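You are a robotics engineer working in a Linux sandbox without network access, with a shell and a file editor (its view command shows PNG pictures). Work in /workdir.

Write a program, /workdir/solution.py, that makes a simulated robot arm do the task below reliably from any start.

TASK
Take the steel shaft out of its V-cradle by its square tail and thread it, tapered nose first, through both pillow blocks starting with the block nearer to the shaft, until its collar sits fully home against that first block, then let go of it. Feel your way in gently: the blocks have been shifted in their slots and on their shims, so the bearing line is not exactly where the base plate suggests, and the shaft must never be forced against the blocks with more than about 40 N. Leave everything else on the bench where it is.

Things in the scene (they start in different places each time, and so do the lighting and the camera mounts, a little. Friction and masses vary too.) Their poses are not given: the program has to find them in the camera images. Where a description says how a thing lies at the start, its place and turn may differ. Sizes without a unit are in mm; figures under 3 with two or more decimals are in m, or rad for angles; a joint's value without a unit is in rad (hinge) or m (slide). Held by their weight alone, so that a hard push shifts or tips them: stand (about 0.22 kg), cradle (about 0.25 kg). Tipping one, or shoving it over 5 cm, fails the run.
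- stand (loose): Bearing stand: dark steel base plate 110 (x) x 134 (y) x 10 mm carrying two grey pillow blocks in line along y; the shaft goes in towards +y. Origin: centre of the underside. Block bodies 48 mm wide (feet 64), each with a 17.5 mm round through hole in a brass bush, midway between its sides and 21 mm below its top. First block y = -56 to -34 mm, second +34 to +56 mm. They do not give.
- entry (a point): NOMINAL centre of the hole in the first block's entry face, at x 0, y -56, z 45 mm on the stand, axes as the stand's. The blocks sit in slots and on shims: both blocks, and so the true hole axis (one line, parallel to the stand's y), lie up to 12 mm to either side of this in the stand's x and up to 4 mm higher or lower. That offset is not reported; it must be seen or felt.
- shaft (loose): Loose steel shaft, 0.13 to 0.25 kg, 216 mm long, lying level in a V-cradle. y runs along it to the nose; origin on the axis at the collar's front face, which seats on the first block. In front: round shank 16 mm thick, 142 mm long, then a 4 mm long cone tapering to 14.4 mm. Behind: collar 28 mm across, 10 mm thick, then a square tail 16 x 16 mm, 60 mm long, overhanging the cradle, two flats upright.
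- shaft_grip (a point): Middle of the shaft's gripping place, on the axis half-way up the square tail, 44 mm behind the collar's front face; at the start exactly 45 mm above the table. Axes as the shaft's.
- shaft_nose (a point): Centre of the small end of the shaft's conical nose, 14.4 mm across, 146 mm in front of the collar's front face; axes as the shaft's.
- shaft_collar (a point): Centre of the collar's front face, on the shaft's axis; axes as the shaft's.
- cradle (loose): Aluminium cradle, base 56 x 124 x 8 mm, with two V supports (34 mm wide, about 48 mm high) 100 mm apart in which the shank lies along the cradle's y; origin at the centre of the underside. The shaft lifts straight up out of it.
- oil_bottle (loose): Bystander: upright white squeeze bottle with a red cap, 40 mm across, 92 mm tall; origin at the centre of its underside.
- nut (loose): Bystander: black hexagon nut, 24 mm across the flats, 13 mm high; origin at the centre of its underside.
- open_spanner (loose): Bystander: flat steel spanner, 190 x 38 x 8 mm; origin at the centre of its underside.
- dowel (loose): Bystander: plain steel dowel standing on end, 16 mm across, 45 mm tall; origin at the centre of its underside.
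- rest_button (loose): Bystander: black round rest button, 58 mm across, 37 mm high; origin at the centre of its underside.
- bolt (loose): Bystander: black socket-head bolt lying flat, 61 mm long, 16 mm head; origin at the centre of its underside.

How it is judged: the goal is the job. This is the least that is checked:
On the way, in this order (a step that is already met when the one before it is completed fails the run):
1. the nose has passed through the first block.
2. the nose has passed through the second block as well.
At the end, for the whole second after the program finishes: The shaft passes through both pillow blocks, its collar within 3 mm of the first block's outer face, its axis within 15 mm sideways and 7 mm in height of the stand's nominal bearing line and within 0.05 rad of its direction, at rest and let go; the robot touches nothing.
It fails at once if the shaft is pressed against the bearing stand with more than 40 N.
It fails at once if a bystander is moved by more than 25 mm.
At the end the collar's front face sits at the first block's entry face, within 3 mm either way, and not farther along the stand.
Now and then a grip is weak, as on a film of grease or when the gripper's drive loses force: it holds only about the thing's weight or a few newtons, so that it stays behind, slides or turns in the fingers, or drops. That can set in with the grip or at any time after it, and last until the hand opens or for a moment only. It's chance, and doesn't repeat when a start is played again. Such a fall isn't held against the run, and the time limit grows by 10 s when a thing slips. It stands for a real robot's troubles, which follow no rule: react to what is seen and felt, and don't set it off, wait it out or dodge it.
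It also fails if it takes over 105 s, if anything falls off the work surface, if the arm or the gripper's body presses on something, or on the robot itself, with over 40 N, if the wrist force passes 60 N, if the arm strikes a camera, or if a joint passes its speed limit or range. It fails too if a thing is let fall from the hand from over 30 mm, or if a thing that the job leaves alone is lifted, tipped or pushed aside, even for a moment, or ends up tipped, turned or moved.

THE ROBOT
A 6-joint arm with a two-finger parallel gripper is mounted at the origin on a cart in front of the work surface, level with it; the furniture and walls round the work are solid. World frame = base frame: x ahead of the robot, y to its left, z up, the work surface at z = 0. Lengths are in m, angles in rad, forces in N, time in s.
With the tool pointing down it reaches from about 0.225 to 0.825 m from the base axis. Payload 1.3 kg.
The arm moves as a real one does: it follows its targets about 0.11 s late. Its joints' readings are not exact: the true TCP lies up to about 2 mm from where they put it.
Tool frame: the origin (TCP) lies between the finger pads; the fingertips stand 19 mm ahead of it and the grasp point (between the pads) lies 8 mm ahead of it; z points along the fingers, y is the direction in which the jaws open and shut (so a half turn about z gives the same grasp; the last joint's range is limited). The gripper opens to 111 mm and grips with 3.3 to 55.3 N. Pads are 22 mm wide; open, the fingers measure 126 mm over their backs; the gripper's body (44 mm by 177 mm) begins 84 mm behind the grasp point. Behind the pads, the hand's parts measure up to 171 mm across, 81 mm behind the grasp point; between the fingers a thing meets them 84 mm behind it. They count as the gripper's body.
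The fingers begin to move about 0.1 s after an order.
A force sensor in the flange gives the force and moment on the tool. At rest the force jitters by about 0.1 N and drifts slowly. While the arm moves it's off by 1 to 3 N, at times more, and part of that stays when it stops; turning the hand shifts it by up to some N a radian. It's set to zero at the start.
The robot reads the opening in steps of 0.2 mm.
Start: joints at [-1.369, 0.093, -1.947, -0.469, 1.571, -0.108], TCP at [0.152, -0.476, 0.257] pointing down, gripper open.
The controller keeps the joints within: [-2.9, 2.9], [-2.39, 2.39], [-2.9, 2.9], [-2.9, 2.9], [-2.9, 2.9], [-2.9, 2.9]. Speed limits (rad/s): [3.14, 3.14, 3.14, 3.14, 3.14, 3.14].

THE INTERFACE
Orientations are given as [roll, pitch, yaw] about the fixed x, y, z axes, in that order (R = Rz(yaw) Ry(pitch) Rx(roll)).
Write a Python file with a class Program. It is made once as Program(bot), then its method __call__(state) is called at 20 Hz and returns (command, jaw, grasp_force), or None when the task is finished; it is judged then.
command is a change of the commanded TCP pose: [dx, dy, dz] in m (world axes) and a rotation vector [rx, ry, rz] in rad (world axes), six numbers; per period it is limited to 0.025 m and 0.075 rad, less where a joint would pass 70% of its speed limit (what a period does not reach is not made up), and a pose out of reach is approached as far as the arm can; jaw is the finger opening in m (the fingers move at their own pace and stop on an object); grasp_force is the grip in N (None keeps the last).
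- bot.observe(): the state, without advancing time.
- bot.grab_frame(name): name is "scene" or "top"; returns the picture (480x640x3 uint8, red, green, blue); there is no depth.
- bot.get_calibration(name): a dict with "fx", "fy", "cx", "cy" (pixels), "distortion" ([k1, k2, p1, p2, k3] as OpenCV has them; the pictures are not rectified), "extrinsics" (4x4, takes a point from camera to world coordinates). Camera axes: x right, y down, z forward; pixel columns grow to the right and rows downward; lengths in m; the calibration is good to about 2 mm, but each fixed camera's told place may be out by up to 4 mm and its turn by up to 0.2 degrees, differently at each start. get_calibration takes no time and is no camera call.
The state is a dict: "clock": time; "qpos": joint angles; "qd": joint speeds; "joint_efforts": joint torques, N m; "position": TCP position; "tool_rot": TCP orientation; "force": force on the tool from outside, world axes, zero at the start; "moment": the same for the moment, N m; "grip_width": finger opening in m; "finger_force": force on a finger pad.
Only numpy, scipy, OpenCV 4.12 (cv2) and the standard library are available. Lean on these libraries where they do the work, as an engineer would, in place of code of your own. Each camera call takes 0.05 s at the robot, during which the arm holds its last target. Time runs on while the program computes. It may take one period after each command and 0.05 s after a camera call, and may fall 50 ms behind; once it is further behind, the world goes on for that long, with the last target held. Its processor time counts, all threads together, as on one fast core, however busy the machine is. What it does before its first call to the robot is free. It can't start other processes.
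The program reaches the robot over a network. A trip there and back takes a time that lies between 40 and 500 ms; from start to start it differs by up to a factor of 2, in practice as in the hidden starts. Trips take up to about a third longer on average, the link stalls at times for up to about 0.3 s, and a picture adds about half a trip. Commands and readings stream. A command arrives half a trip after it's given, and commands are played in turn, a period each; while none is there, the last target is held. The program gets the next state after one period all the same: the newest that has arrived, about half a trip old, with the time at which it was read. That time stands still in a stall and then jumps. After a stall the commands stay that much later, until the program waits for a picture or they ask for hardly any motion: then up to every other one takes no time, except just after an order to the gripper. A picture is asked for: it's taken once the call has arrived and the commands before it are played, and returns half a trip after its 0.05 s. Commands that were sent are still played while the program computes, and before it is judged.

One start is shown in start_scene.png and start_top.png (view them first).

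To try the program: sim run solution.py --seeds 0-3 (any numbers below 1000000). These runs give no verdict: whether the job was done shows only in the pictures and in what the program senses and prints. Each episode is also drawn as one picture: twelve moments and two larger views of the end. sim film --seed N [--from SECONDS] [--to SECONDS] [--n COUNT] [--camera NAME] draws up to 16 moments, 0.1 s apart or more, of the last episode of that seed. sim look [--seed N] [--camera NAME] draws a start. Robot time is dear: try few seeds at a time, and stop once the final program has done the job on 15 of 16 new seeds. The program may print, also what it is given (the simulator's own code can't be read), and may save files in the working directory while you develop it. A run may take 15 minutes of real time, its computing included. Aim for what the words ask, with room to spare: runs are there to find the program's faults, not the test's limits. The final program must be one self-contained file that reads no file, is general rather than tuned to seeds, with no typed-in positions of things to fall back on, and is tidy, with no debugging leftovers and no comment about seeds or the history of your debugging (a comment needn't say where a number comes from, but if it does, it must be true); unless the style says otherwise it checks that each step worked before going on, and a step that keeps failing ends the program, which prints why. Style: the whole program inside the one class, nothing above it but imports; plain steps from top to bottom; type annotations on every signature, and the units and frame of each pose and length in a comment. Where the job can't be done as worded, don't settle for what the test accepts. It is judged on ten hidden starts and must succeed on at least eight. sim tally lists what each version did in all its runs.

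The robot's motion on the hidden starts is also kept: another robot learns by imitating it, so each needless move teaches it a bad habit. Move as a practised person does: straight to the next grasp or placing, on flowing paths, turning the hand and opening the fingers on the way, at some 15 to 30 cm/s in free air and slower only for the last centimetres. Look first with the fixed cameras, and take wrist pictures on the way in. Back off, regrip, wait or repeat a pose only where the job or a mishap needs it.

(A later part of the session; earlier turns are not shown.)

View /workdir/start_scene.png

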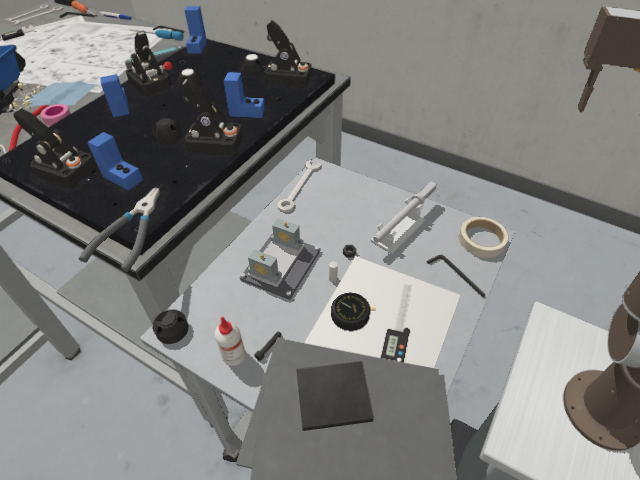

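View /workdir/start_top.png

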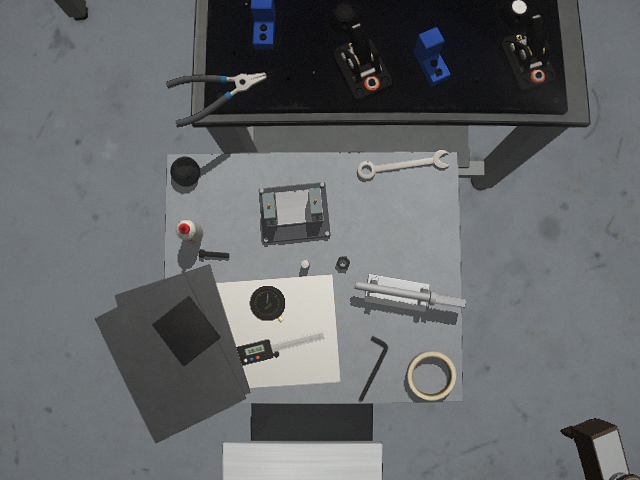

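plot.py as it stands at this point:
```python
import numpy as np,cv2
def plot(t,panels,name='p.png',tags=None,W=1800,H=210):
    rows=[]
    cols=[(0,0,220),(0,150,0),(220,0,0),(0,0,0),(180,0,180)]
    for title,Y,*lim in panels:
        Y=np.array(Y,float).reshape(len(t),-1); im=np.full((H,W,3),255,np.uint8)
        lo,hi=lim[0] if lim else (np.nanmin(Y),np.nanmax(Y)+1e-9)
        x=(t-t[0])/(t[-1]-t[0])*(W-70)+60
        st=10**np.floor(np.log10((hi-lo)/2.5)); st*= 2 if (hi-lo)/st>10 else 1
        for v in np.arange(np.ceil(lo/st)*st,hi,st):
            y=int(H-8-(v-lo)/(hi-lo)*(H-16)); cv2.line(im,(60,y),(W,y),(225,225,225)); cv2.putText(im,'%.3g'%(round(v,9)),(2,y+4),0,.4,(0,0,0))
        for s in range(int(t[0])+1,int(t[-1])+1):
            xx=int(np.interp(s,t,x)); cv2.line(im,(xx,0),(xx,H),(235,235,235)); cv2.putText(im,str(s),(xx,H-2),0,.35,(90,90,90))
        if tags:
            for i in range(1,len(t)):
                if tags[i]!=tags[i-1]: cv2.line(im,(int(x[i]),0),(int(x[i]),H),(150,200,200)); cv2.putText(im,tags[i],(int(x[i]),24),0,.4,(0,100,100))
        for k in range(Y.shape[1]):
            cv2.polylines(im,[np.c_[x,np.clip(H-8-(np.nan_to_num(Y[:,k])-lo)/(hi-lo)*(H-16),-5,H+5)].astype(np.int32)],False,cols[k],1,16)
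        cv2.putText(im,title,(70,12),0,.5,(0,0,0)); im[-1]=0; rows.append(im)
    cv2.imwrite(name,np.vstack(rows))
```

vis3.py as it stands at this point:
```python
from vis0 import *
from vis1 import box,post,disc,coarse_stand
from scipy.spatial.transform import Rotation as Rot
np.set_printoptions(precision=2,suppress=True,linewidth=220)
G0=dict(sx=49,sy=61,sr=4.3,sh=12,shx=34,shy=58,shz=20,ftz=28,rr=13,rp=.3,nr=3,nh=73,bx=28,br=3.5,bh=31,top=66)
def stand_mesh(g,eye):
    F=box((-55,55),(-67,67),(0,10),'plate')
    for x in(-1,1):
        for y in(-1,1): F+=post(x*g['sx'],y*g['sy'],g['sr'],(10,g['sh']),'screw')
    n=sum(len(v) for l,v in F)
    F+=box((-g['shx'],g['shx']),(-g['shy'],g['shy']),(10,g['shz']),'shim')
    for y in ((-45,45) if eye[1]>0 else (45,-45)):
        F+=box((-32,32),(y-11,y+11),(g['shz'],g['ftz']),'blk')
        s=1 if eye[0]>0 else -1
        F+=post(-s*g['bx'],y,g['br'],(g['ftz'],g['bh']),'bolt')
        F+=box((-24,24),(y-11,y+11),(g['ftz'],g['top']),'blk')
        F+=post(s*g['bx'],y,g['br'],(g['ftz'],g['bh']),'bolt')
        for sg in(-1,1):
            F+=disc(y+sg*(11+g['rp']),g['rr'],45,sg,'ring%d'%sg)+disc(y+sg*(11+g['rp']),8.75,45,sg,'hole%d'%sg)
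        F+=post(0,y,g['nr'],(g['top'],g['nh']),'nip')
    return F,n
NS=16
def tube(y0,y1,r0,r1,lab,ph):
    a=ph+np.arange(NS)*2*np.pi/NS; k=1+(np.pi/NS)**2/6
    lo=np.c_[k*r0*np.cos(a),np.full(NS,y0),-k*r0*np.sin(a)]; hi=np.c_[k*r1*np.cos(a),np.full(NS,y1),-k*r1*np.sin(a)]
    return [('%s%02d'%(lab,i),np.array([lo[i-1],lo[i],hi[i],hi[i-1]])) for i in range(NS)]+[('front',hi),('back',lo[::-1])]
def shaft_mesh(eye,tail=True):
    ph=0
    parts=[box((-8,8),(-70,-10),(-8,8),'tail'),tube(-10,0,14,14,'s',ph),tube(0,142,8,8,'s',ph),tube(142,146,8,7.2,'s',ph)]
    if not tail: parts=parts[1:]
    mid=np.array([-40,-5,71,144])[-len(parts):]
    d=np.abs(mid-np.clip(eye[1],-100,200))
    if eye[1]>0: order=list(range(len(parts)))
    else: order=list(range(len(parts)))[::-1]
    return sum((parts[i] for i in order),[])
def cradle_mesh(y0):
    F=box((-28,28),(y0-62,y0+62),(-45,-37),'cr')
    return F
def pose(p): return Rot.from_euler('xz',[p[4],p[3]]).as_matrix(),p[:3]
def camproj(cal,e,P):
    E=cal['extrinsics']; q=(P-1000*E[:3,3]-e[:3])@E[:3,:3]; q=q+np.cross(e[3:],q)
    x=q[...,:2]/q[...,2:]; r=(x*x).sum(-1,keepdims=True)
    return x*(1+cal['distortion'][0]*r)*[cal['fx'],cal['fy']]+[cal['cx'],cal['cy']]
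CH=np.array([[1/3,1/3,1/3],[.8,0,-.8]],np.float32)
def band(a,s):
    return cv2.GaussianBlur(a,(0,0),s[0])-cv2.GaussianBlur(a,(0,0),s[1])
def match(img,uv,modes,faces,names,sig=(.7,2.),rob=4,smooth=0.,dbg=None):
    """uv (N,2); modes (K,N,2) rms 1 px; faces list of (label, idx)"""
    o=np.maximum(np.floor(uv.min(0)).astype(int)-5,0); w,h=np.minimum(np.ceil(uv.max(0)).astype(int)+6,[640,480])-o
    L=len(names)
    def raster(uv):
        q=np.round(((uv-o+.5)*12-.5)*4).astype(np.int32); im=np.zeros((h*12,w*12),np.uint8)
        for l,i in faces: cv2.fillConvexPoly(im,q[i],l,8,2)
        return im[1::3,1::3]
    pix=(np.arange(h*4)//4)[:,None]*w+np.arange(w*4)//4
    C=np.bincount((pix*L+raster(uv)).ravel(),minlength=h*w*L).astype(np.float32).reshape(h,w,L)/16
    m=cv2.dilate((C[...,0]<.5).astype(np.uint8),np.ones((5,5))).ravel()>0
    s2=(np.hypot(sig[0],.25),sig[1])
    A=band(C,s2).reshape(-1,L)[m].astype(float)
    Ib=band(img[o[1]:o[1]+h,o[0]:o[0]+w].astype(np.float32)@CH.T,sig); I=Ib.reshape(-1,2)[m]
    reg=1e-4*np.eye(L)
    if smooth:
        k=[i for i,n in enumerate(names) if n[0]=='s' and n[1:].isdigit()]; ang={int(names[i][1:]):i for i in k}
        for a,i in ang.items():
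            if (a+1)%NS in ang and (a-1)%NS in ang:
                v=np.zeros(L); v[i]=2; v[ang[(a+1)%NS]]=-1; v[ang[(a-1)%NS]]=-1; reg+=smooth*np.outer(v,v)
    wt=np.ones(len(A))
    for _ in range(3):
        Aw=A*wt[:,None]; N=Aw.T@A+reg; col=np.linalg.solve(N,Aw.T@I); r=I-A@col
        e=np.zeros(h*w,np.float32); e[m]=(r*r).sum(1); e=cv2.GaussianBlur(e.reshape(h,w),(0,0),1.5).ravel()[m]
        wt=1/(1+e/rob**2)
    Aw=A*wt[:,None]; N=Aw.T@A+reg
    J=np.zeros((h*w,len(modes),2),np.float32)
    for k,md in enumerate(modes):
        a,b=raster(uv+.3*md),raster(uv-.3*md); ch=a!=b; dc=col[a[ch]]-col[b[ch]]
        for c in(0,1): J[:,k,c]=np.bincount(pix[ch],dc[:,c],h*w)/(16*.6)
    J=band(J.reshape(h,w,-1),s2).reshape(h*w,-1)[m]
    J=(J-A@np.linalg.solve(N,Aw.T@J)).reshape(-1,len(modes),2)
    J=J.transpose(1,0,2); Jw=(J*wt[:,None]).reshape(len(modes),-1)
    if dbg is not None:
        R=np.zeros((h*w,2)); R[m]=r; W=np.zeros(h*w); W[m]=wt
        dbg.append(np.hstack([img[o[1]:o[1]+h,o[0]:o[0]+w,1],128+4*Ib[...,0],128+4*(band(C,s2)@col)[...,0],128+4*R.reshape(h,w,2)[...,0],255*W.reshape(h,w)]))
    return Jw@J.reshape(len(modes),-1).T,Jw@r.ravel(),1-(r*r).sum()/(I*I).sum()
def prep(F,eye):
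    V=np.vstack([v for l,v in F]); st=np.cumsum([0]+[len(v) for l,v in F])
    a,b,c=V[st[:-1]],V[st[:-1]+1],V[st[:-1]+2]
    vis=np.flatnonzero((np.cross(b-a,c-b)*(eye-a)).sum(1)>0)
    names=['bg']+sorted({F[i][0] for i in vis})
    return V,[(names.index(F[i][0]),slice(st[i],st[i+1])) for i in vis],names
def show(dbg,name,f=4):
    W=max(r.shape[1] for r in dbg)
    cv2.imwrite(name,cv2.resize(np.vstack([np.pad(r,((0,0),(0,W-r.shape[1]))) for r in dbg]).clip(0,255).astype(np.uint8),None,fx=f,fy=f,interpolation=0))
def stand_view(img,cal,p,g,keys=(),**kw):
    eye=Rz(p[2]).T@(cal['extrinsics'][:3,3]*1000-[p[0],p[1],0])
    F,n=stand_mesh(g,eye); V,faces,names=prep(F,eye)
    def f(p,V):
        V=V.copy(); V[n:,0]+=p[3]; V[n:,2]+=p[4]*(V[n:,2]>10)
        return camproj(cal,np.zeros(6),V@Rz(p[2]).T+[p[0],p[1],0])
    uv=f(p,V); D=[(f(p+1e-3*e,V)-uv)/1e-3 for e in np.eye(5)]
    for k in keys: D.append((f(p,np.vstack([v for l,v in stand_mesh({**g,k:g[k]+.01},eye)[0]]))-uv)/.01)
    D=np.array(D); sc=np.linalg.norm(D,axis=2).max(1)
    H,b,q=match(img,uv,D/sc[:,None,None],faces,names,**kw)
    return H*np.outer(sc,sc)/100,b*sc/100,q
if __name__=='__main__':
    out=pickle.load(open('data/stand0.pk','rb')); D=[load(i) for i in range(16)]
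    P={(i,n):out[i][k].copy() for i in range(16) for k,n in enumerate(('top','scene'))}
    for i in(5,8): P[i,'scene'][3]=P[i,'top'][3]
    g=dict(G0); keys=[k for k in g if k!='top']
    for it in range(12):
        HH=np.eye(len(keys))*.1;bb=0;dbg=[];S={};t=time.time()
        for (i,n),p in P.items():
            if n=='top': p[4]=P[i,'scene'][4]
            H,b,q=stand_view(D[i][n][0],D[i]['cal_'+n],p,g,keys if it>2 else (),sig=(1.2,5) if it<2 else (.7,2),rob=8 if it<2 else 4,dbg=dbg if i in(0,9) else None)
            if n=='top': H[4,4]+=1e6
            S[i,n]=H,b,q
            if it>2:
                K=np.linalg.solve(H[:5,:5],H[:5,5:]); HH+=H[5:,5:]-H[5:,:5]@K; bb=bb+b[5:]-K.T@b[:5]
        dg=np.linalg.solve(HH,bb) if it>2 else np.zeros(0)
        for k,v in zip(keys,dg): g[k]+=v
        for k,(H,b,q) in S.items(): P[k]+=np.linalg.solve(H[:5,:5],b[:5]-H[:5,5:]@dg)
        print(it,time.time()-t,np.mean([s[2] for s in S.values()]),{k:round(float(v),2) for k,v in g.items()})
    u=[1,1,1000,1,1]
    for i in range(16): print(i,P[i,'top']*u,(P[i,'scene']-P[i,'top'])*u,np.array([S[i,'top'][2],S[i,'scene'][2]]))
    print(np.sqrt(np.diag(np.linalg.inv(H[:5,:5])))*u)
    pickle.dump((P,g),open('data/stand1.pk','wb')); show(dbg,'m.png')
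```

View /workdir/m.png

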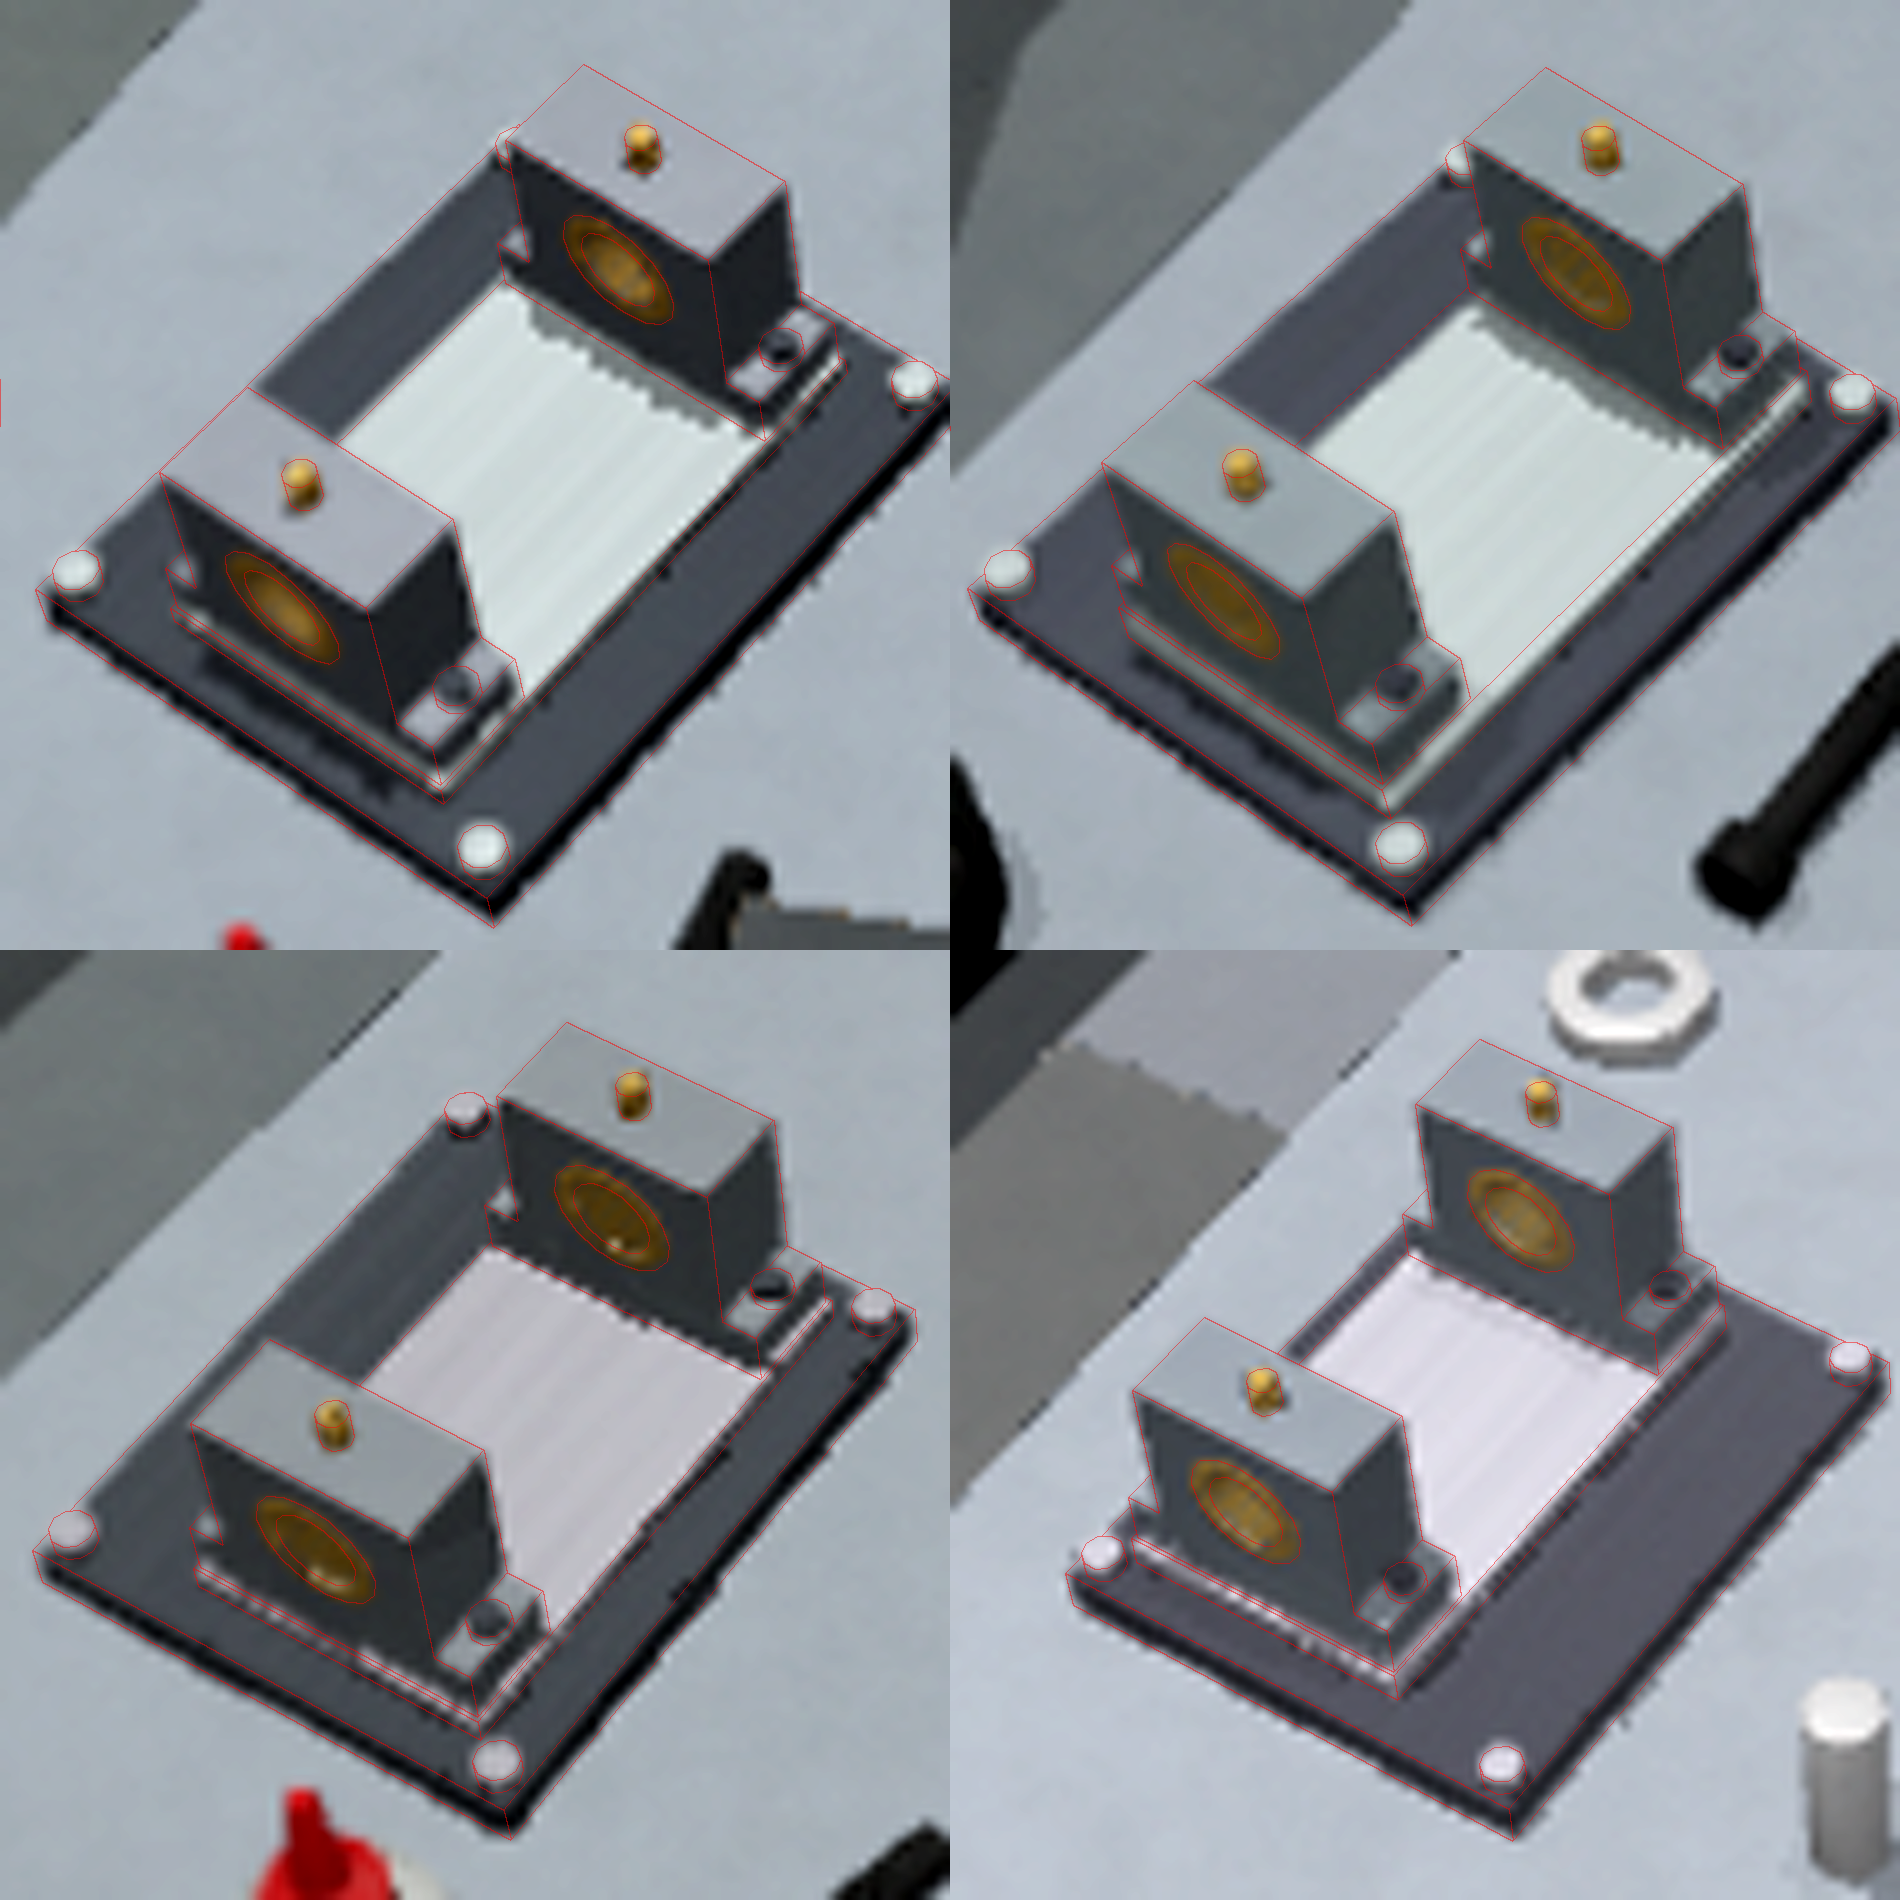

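```bash
cd /workdir; python3 - <<'E'
s=open('vis3.py').read()
s=s.replace("V[n:,2]+=p[4]*(V[n:,2]>10)","V[n:,2]+=p[4]*(V[n:,2]>22)")
s=s.replace("G0=dict(sx=49,sy=61,sr=4.3,sh=12,shx=34,shy=58,shz=20,ftz=28,rr=13,rp=.3,nr=3,nh=73,bx=28,br=3.5,bh=31,top=66)","G0=dict(sx=49.5,sy=61,sr=4.25,sh=14,shx=33,shy=57,shz=16,ftz=29,rr=13.25,rp=0.,nr=3,nh=73,bx=28.4,br=4,bh=32,top=66)")
s=s.replace("rob=8 if it<2 else 4","rob=8").replace("sig=(1.2,5) if it<2 else (.7,2)","sig=(1.2,5) if it<2 else (.8,2.2)")
s=s.replace("for i in(5,8): P[i,'scene'][3]=P[i,'top'][3]","P=pickle.load(open('data/stand1.pk','rb'))[0]\n    for i in(5,8): P[i,'scene'][0]+=4*(i==8); P[i,'scene'][3]=P[i,'top'][3]")
s=s.replace("pickle.dump((P,g),open('data/stand1.pk'","pickle.dump((P,g),open('data/stand2.pk'")
open('vis3.py','w').write(s)
E
OMP_NUM_THREADS=1 python3 vis3.py | tail -19
```

View /workdir/m.png

```text
10 2.011122703552246 0.8588493106606279 {'sx': 49.52, 'sy': 61.03, 'sr': 4.23, 'sh': 14.27, 'shx': 32.92, 'shy': 57.14, 'shz': 15.78, 'ftz': 29.4, 'rr': 13.3, 'rp': 0.02, 'nr': 3.02, 'nh': 72.67, 'bx': 28.54, 'br': 4.13, 'bh': 31.91, 'top': 66.0}
11 2.038226366043091 0.8585782086111022 {'sx': 49.52, 'sy': 61.03, 'sr': 4.23, 'sh': 14.25, 'shx': 32.92, 'shy': 57.15, 'shz': 15.75, 'ftz': 29.37, 'rr': 13.3, 'rp': 0.02, 'nr': 3.02, 'nh': 72.65, 'bx': 28.56, 'br': 4.14, 'bh': 31.86, 'top': 66.0}
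0 [ 651.76   99.07 -196.2     7.52    2.83] [-6.93 -1.62 -4.01 -0.16 -0.06] [0.77 0.88]
1 [651.46  99.68 179.8   -4.86  -0.58] [ 3.43 -2.67 -1.12 -0.07 -0.01] [0.8  0.81]
2 [ 659.56   41.76 -163.45    2.22    1.17] [-6.73  4.39 -3.43 -0.45 -0.01] [0.73 0.79]
3 [641.63  87.15  34.55  -9.93  -1.32] [ 1.95  2.9  -2.    0.27 -0.03] [0.93 0.93]
4 [ 642.75   18.77 -171.6     2.27   -1.45] [ 4.22 -1.29  4.3   0.3  -0.01] [0.9  0.95]
5 [623.87   3.56 -88.15 -10.98  -0.83] [-0.34  0.63  3.08  5.3  -0.09] [0.85 0.72]
6 [639.83  10.04 -48.19  11.56   0.91] [ 2.69  0.57 -2.49  0.41  0.01] [0.91 0.93]
7 [ 609.4    63.63 -108.26   -5.17    2.61] [-4.78  1.09 -4.2   0.06  0.  ] [0.92 0.9 ]
8 [653.58  68.04 114.76   8.78  -1.51] [ 5.02 -0.18 -2.03  0.34 -0.03] [0.89 0.93]
9 [633.12  44.93 108.96   5.22   2.69] [-8.09  0.64 -0.67  0.43 -0.02] [0.87 0.89]
10 [ 617.92   72.47 -141.28    0.12   -2.29] [ 0.03 -0.02 -0.87 -0.21 -0.03] [0.81 0.87]
11 [ 644.5    84.53 -190.28   -7.74    1.8 ] [ 2.33 -0.1  -2.64  0.74 -0.  ] [0.71 0.72]
12 [ 605.88  107.13 -131.25   -3.97   -2.39] [-0.78 -3.61  1.04  0.07  0.02] [0.94 0.91]
13 [648.58 116.97 -95.86 -10.23   3.4 ] [-3.75 -0.69 -2.69  0.14  0.03] [0.91 0.89]
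14 [613.6   -2.84 146.17   2.93   0.69] [ 2.32 -1.61 -1.52  0.34 -0.04] [0.8  0.81]
15 [ 599.92   54.47 -183.38    1.38   -2.84] [-1.93 -3.17 -3.53 -0.28 -0.01] [0.89 0.9 ]
[0.05 0.05 0.8  0.08 0.14]
```

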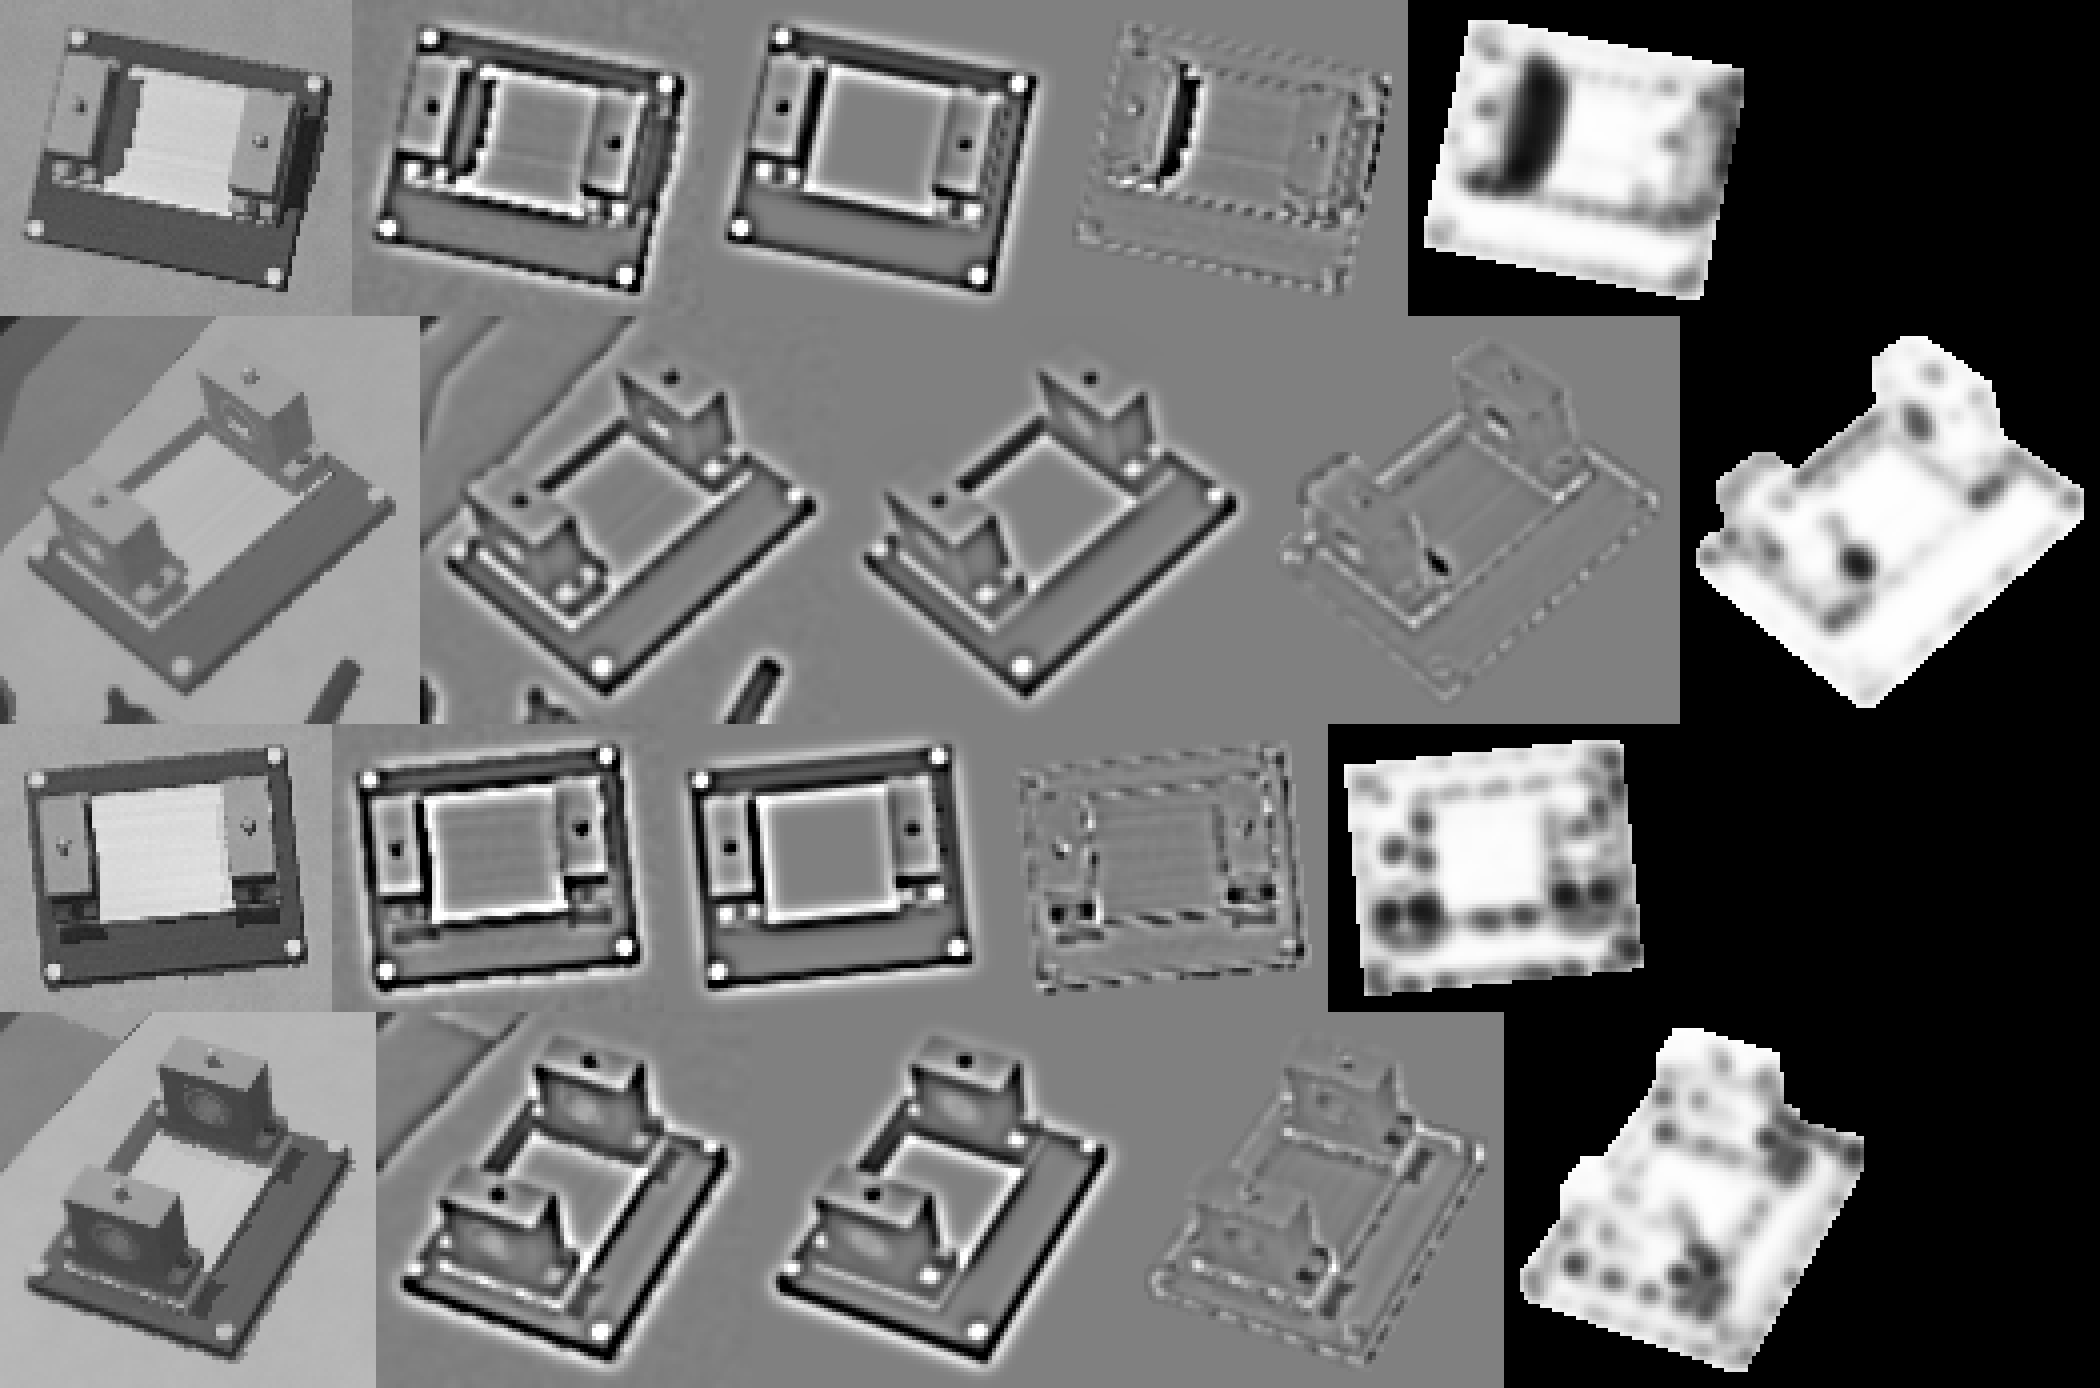

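```bash
cd /workdir; cat > an3.py <<'E'
from vis3 import *
P,g0=pickle.load(open('data/stand2.pk','rb'))
keys=['shz','ftz','shx']
rows=[]
for i in range(16):
    d=load(i); p=P[i,'scene'].copy(); g=dict(g0)
    if i==5: p[0]+=5; p[3]=P[i,'top'][3]
    for it in range(8):
        H,b,q=stand_view(d['scene'][0],d['cal_scene'],p,g,keys,sig=(.8,2.2),rob=8); s=np.linalg.solve(H,b); p+=s[:5]
        for k,v in zip(keys,s[5:]): g[k]+=v
    rows.append([i,p[4],*[g[k] for k in keys],p[3]-P[i,'top'][3],1000*(p[2]-P[i,'top'][2]),p[2],q])
r=np.array(rows); print(r[np.argsort(r[:,1])]); print(np.polyfit(r[:,1],r[:,2:4],1))
E
OMP_NUM_THREADS=1 python3 an3.py
```

```text
[[15.   -3.26 15.23 29.48 33.1   0.02 -3.47 -0.19  0.9 ]
 [12.   -3.1  14.81 29.75 33.17  0.45  0.67 -0.13  0.91]
 [10.   -2.37 15.58 29.37 33.43 -0.14 -1.21 -0.14  0.87]
 [ 3.   -1.35 15.88 29.9  33.29  0.18 -2.01  0.03  0.94]
 [ 4.   -1.28 16.01 28.75 33.17  0.3   4.91 -0.17  0.95]
 [ 8.   -1.18 16.67 29.71 33.27 -0.08 -1.24  0.11  0.93]
 [ 5.   -1.08 16.25 29.76 33.61  0.01  4.16 -0.08  0.89]
 [ 1.   -0.58 15.89 28.85 33.18 -0.   -1.19  0.18  0.81]
 [14.    0.5  13.94 29.83 33.29  0.49 -0.55  0.15  0.83]
 [ 2.    0.51 14.86 29.61 33.24  0.01 -3.54 -0.17  0.8 ]
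 [ 6.    1.24 16.44 28.71 33.6   0.26 -2.09 -0.05  0.94]
 [ 7.    1.95 14.19 29.29 33.14  0.61 -3.38 -0.11  0.91]
 [ 9.    2.64 16.14 29.22 33.59  0.47 -1.05  0.11  0.9 ]
 [ 0.    2.77 15.67 29.76 33.12 -0.3  -3.88 -0.2   0.88]
 [13.    3.24 15.14 29.73 33.53  0.26 -3.35 -0.1   0.9 ]
 [11.    3.47 19.65 28.24 30.18 -0.24 -1.1  -0.19  0.75]]
[[ 0.15 -0.06]
 [15.75 29.38]]
```

```bash
cd /workdir; cat > an4.py <<'E'
import pickle,numpy as np
from plot import plot
from scipy.optimize import least_squares
np.set_printoptions(precision=3,suppress=True,linewidth=200)
t,q,qc,ef,qd,tags=pickle.load(open('data/j1.pk','rb'))
# command k takes effect over [t_k+trip, +0.05]
tt=t.copy()
brk=np.r_[0,np.flatnonzero(np.diff(t)>.3)+1,len(t)]
for a,b in zip(brk[:-1],brk[1:]):
    n=np.arange(b-a)*.05; tt[a:b]=np.median(t[a:b]-n)+n
T=np.arange(0,t[-1],.005)
knots=np.c_[tt,tt+.0499].ravel()
def sim(j,x):
    delay,Ti,F,tau,m=x
    c=np.interp(T-delay,knots,np.c_[np.r_[qc[0,j],qc[:-1,j]],qc[:,j]].ravel())
    y=q[0,j];I=0;v=0;out=np.empty(len(T));u=np.empty(len(T)); cv=np.gradient(c,T)
    for k in range(len(T)):
        e=c[k]-y; I+=e/Ti*.005; f=e+I; u[k]=f
        p=m*v/.005+f
        v=np.sign(p)*max(abs(p)-F,0)/(m/.005+tau); y+=v*.005; out[k]=y
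    return np.interp(t,T,out),np.interp(t,T,u)
ok=((t>8)&(t<19))|((t>22.5)&(t<28))|(t>31.5)|((t>2)&(t<6.5))
pan=[]
for j in range(6):
    r=least_squares(lambda x:((sim(j,x)[0]-q[:,j])*ok/(1+np.abs(qd[:,j])/.03))*1000,[.22,.25,.005,.05,.002],bounds=([0,.03,0,.005,0],[.5,3,.03,.5,.1]),x_scale=[.1,.1,.003,.03,.002],diff_step=1e-2,loss='soft_l1',f_scale=.5,max_nfev=25)
    print(j,r.x*[1,1,1000,1,1000],r.fun.std())
    y,u=sim(j,r.x); c=np.interp(t-.28,tt,qc[:,j])
    pan.append(('j%d err meas/sim'%(j+1),1000*np.c_[q[:,j]-c,y-c],(-12,12)))
    if j<4: pan.append(('effort',ef[:,j]))
plot(t,pan,tags=tags,H=170)
E
python3 an4.py
```

View /workdir/p.png

```text
0 [0.26  0.136 2.845 0.021 1.48 ] 0.822801776011164
1 [ 0.264  0.142 11.474  0.005  0.   ] 0.3808404236116319
2 [0.297 1.972 0.361 0.006 1.057] 0.6657639752447791
3 [0.272 0.124 0.921 0.011 1.395] 0.539511484592792
4 [ 0.477  0.228 11.916  0.054  5.31 ] 0.7429613960845447
5 [0.26  1.887 0.074 0.005 0.   ] 1.1258079510257986
```

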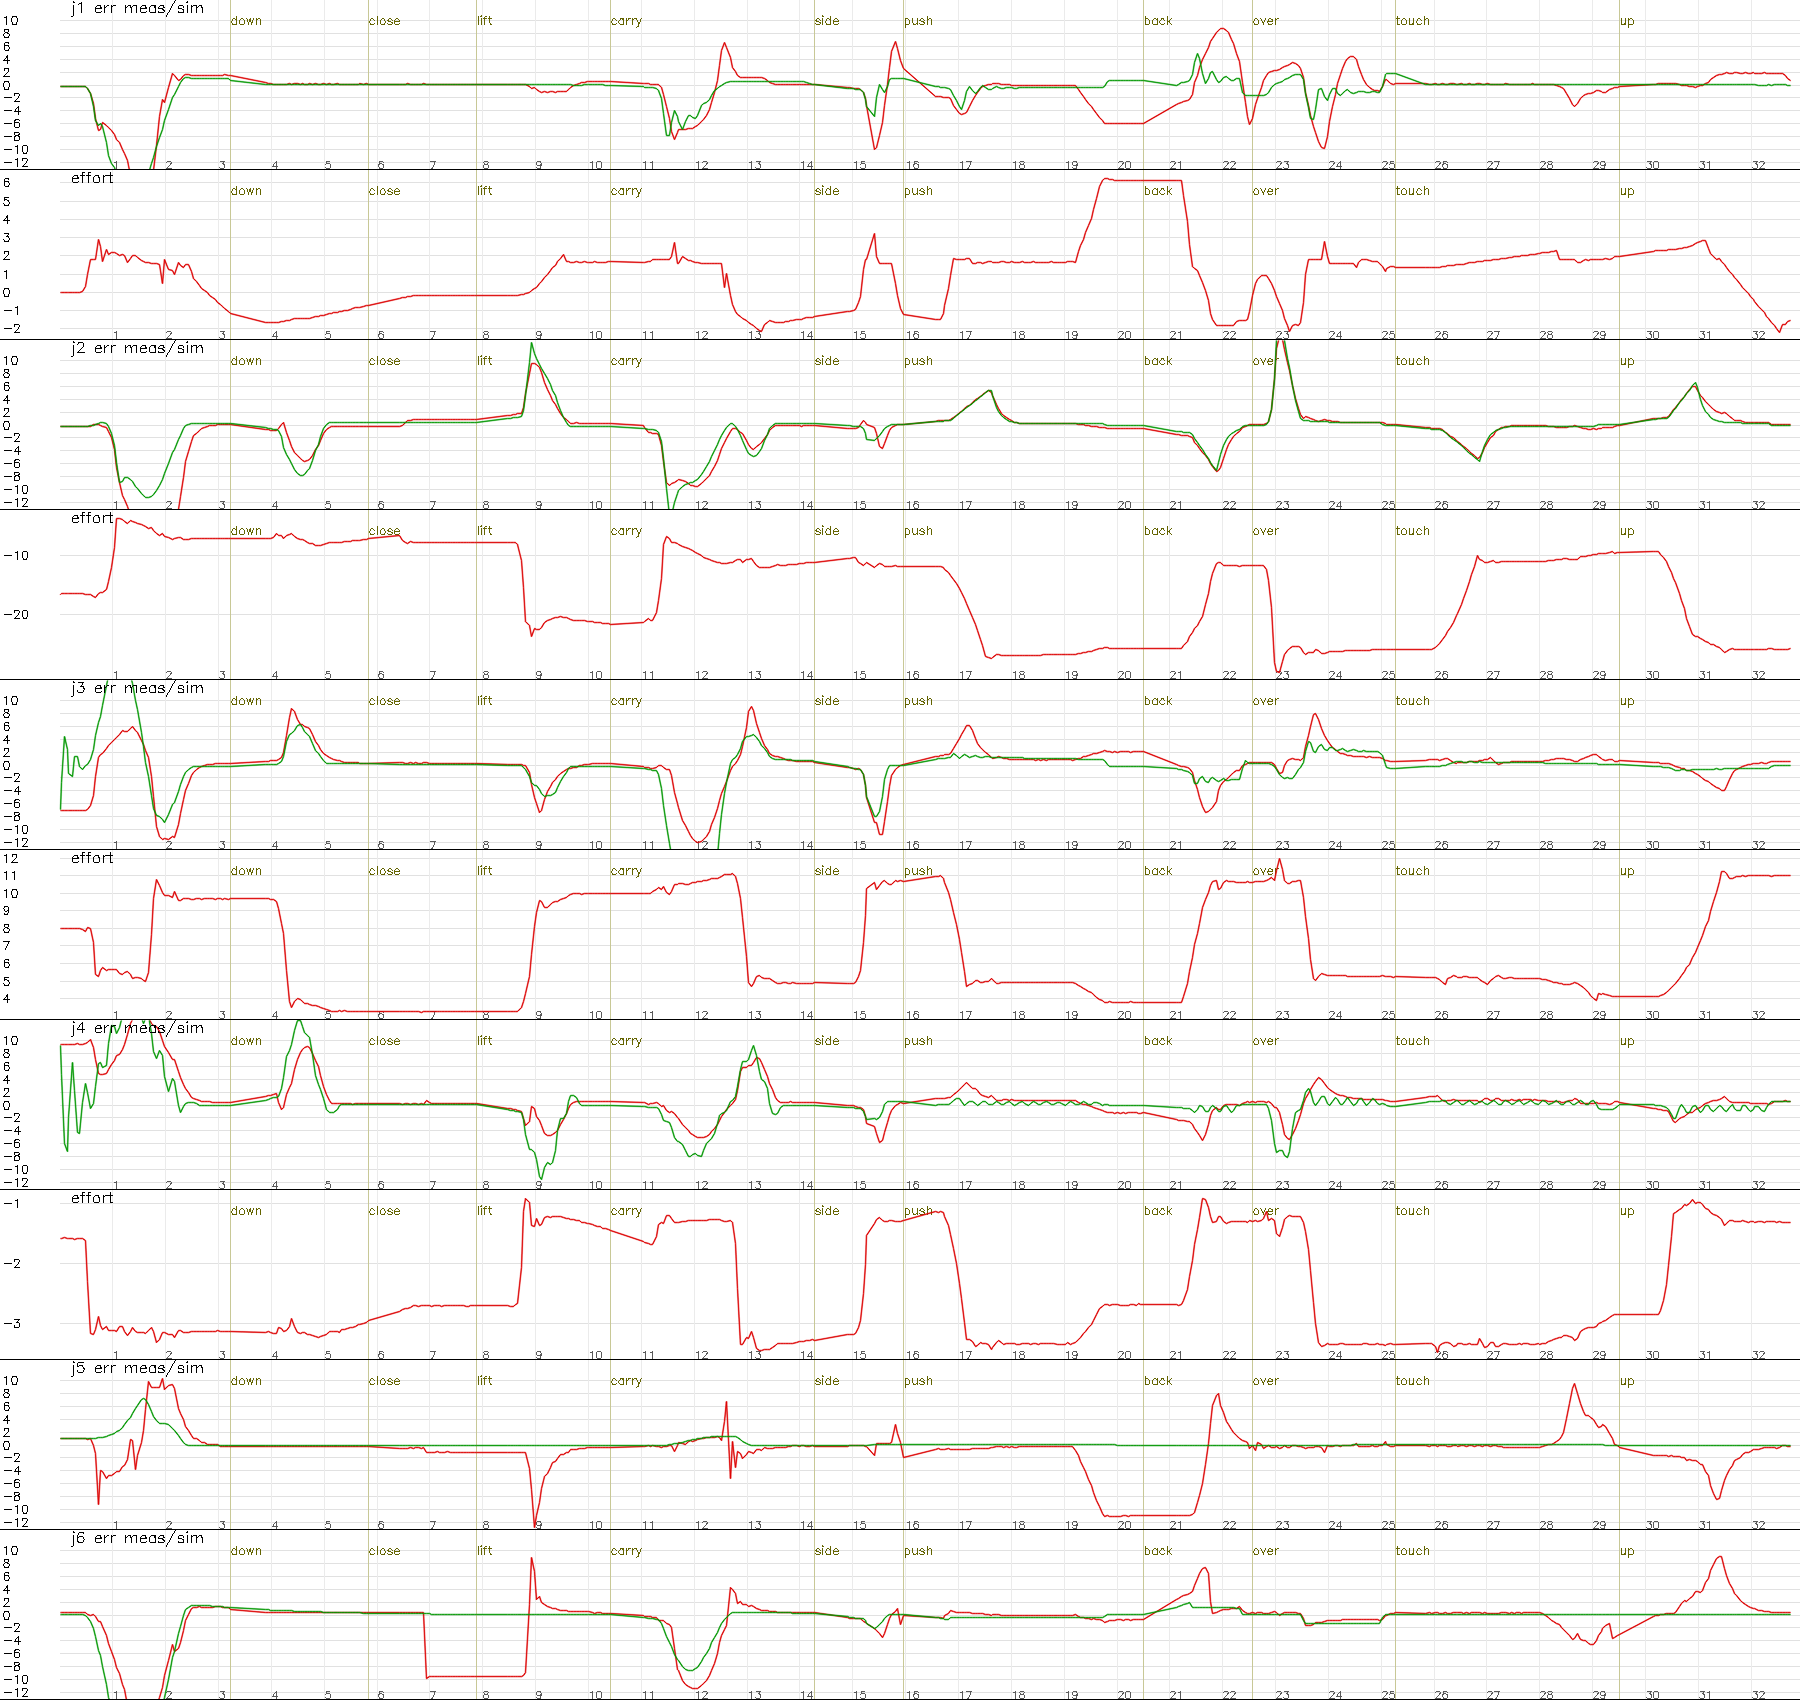

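```bash
cd /workdir; cat > an4.py <<'E'
import pickle,numpy as np
from plot import plot
from scipy.optimize import differential_evolution
np.set_printoptions(precision=3,suppress=True,linewidth=200)
t,q,qc,ef,qd,tags=pickle.load(open('data/j1.pk','rb'))
tt=t.copy()
brk=np.r_[0,np.flatnonzero(np.diff(t)>.3)+1,len(t)]
for a,b in zip(brk[:-1],brk[1:]):
    n=np.arange(b-a)*.05; tt[a:b]=np.median(t[a:b]-n)+n
dt=.01; T=np.arange(10,t[-1],dt)
knots=np.c_[tt,tt+.0499].ravel()
def sim(j,x):
    x=np.array(x).reshape(7,-1); delay,Ti,F,tau,m,off,cl=x
    c=np.interp(T[:,None]-delay,knots,np.c_[np.r_[qc[0,j],qc[:-1,j]],qc[:,j]].ravel())+off
    y=c[0].copy();I=F*[1,-1,1,1,1,1][j];v=0*y;out=np.empty_like(c)
    for k in range(len(T)):
        e=c[k]-y; I=np.clip(I+e/Ti*dt,-cl*F,cl*F); p=m*v/dt+e+I
        v=np.sign(p)*np.maximum(np.abs(p)-F,0)/(m/dt+tau); y=y+v*dt; out[k]=y
    return out[np.clip(np.round((t-10)/dt).astype(int),0,len(T)-1)]
ok=((t>11)&(t<19))|((t>22.5)&(t<28))|(t>30.8)
pan=[]
for j in (0,1,2,3,5):
    f=lambda x:np.log1p((((sim(j,x)-q[:,j:j+1])*(ok/(1+np.abs(qd[:,j])/.05))[:,None])/.0005)**2).mean(0)
    r=differential_evolution(f,[(.15,.35),(.05,.5),(0,.02),(.01,.2),(0,.02),(-.001,.001),(.7,3)],vectorized=True,updating='deferred',maxiter=50,popsize=12,polish=False,seed=0)
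    print(j,r.x*[1,1,1000,1,1000,1000,1],r.fun)
    y=sim(j,r.x)[:,0]; c=np.interp(t-.28,tt,qc[:,j])
    pan.append(('j%d err meas/sim'%(j+1),1000*np.c_[q[:,j]-c,y-c][t>10],(-12,12)))
plot(t[t>10],pan,H=200)
E
python3 an4.py
```

View /workdir/p.png

```text
0 [0.263 0.114 3.583 0.057 2.226 0.414 2.892] 0.4787462323112741
1 [0.201 0.276 7.181 0.072 0.339 0.074 0.999] 0.11615830352147995
2 [0.2   0.323 5.6   0.061 0.226 0.534 0.986] 0.11834063238799203
3 [0.201 0.399 2.565 0.067 0.152 0.54  1.01 ] 0.08581540105227084
5 [0.174 0.159 0.416 0.109 2.449 0.382 1.914] 0.2581134061069244
```

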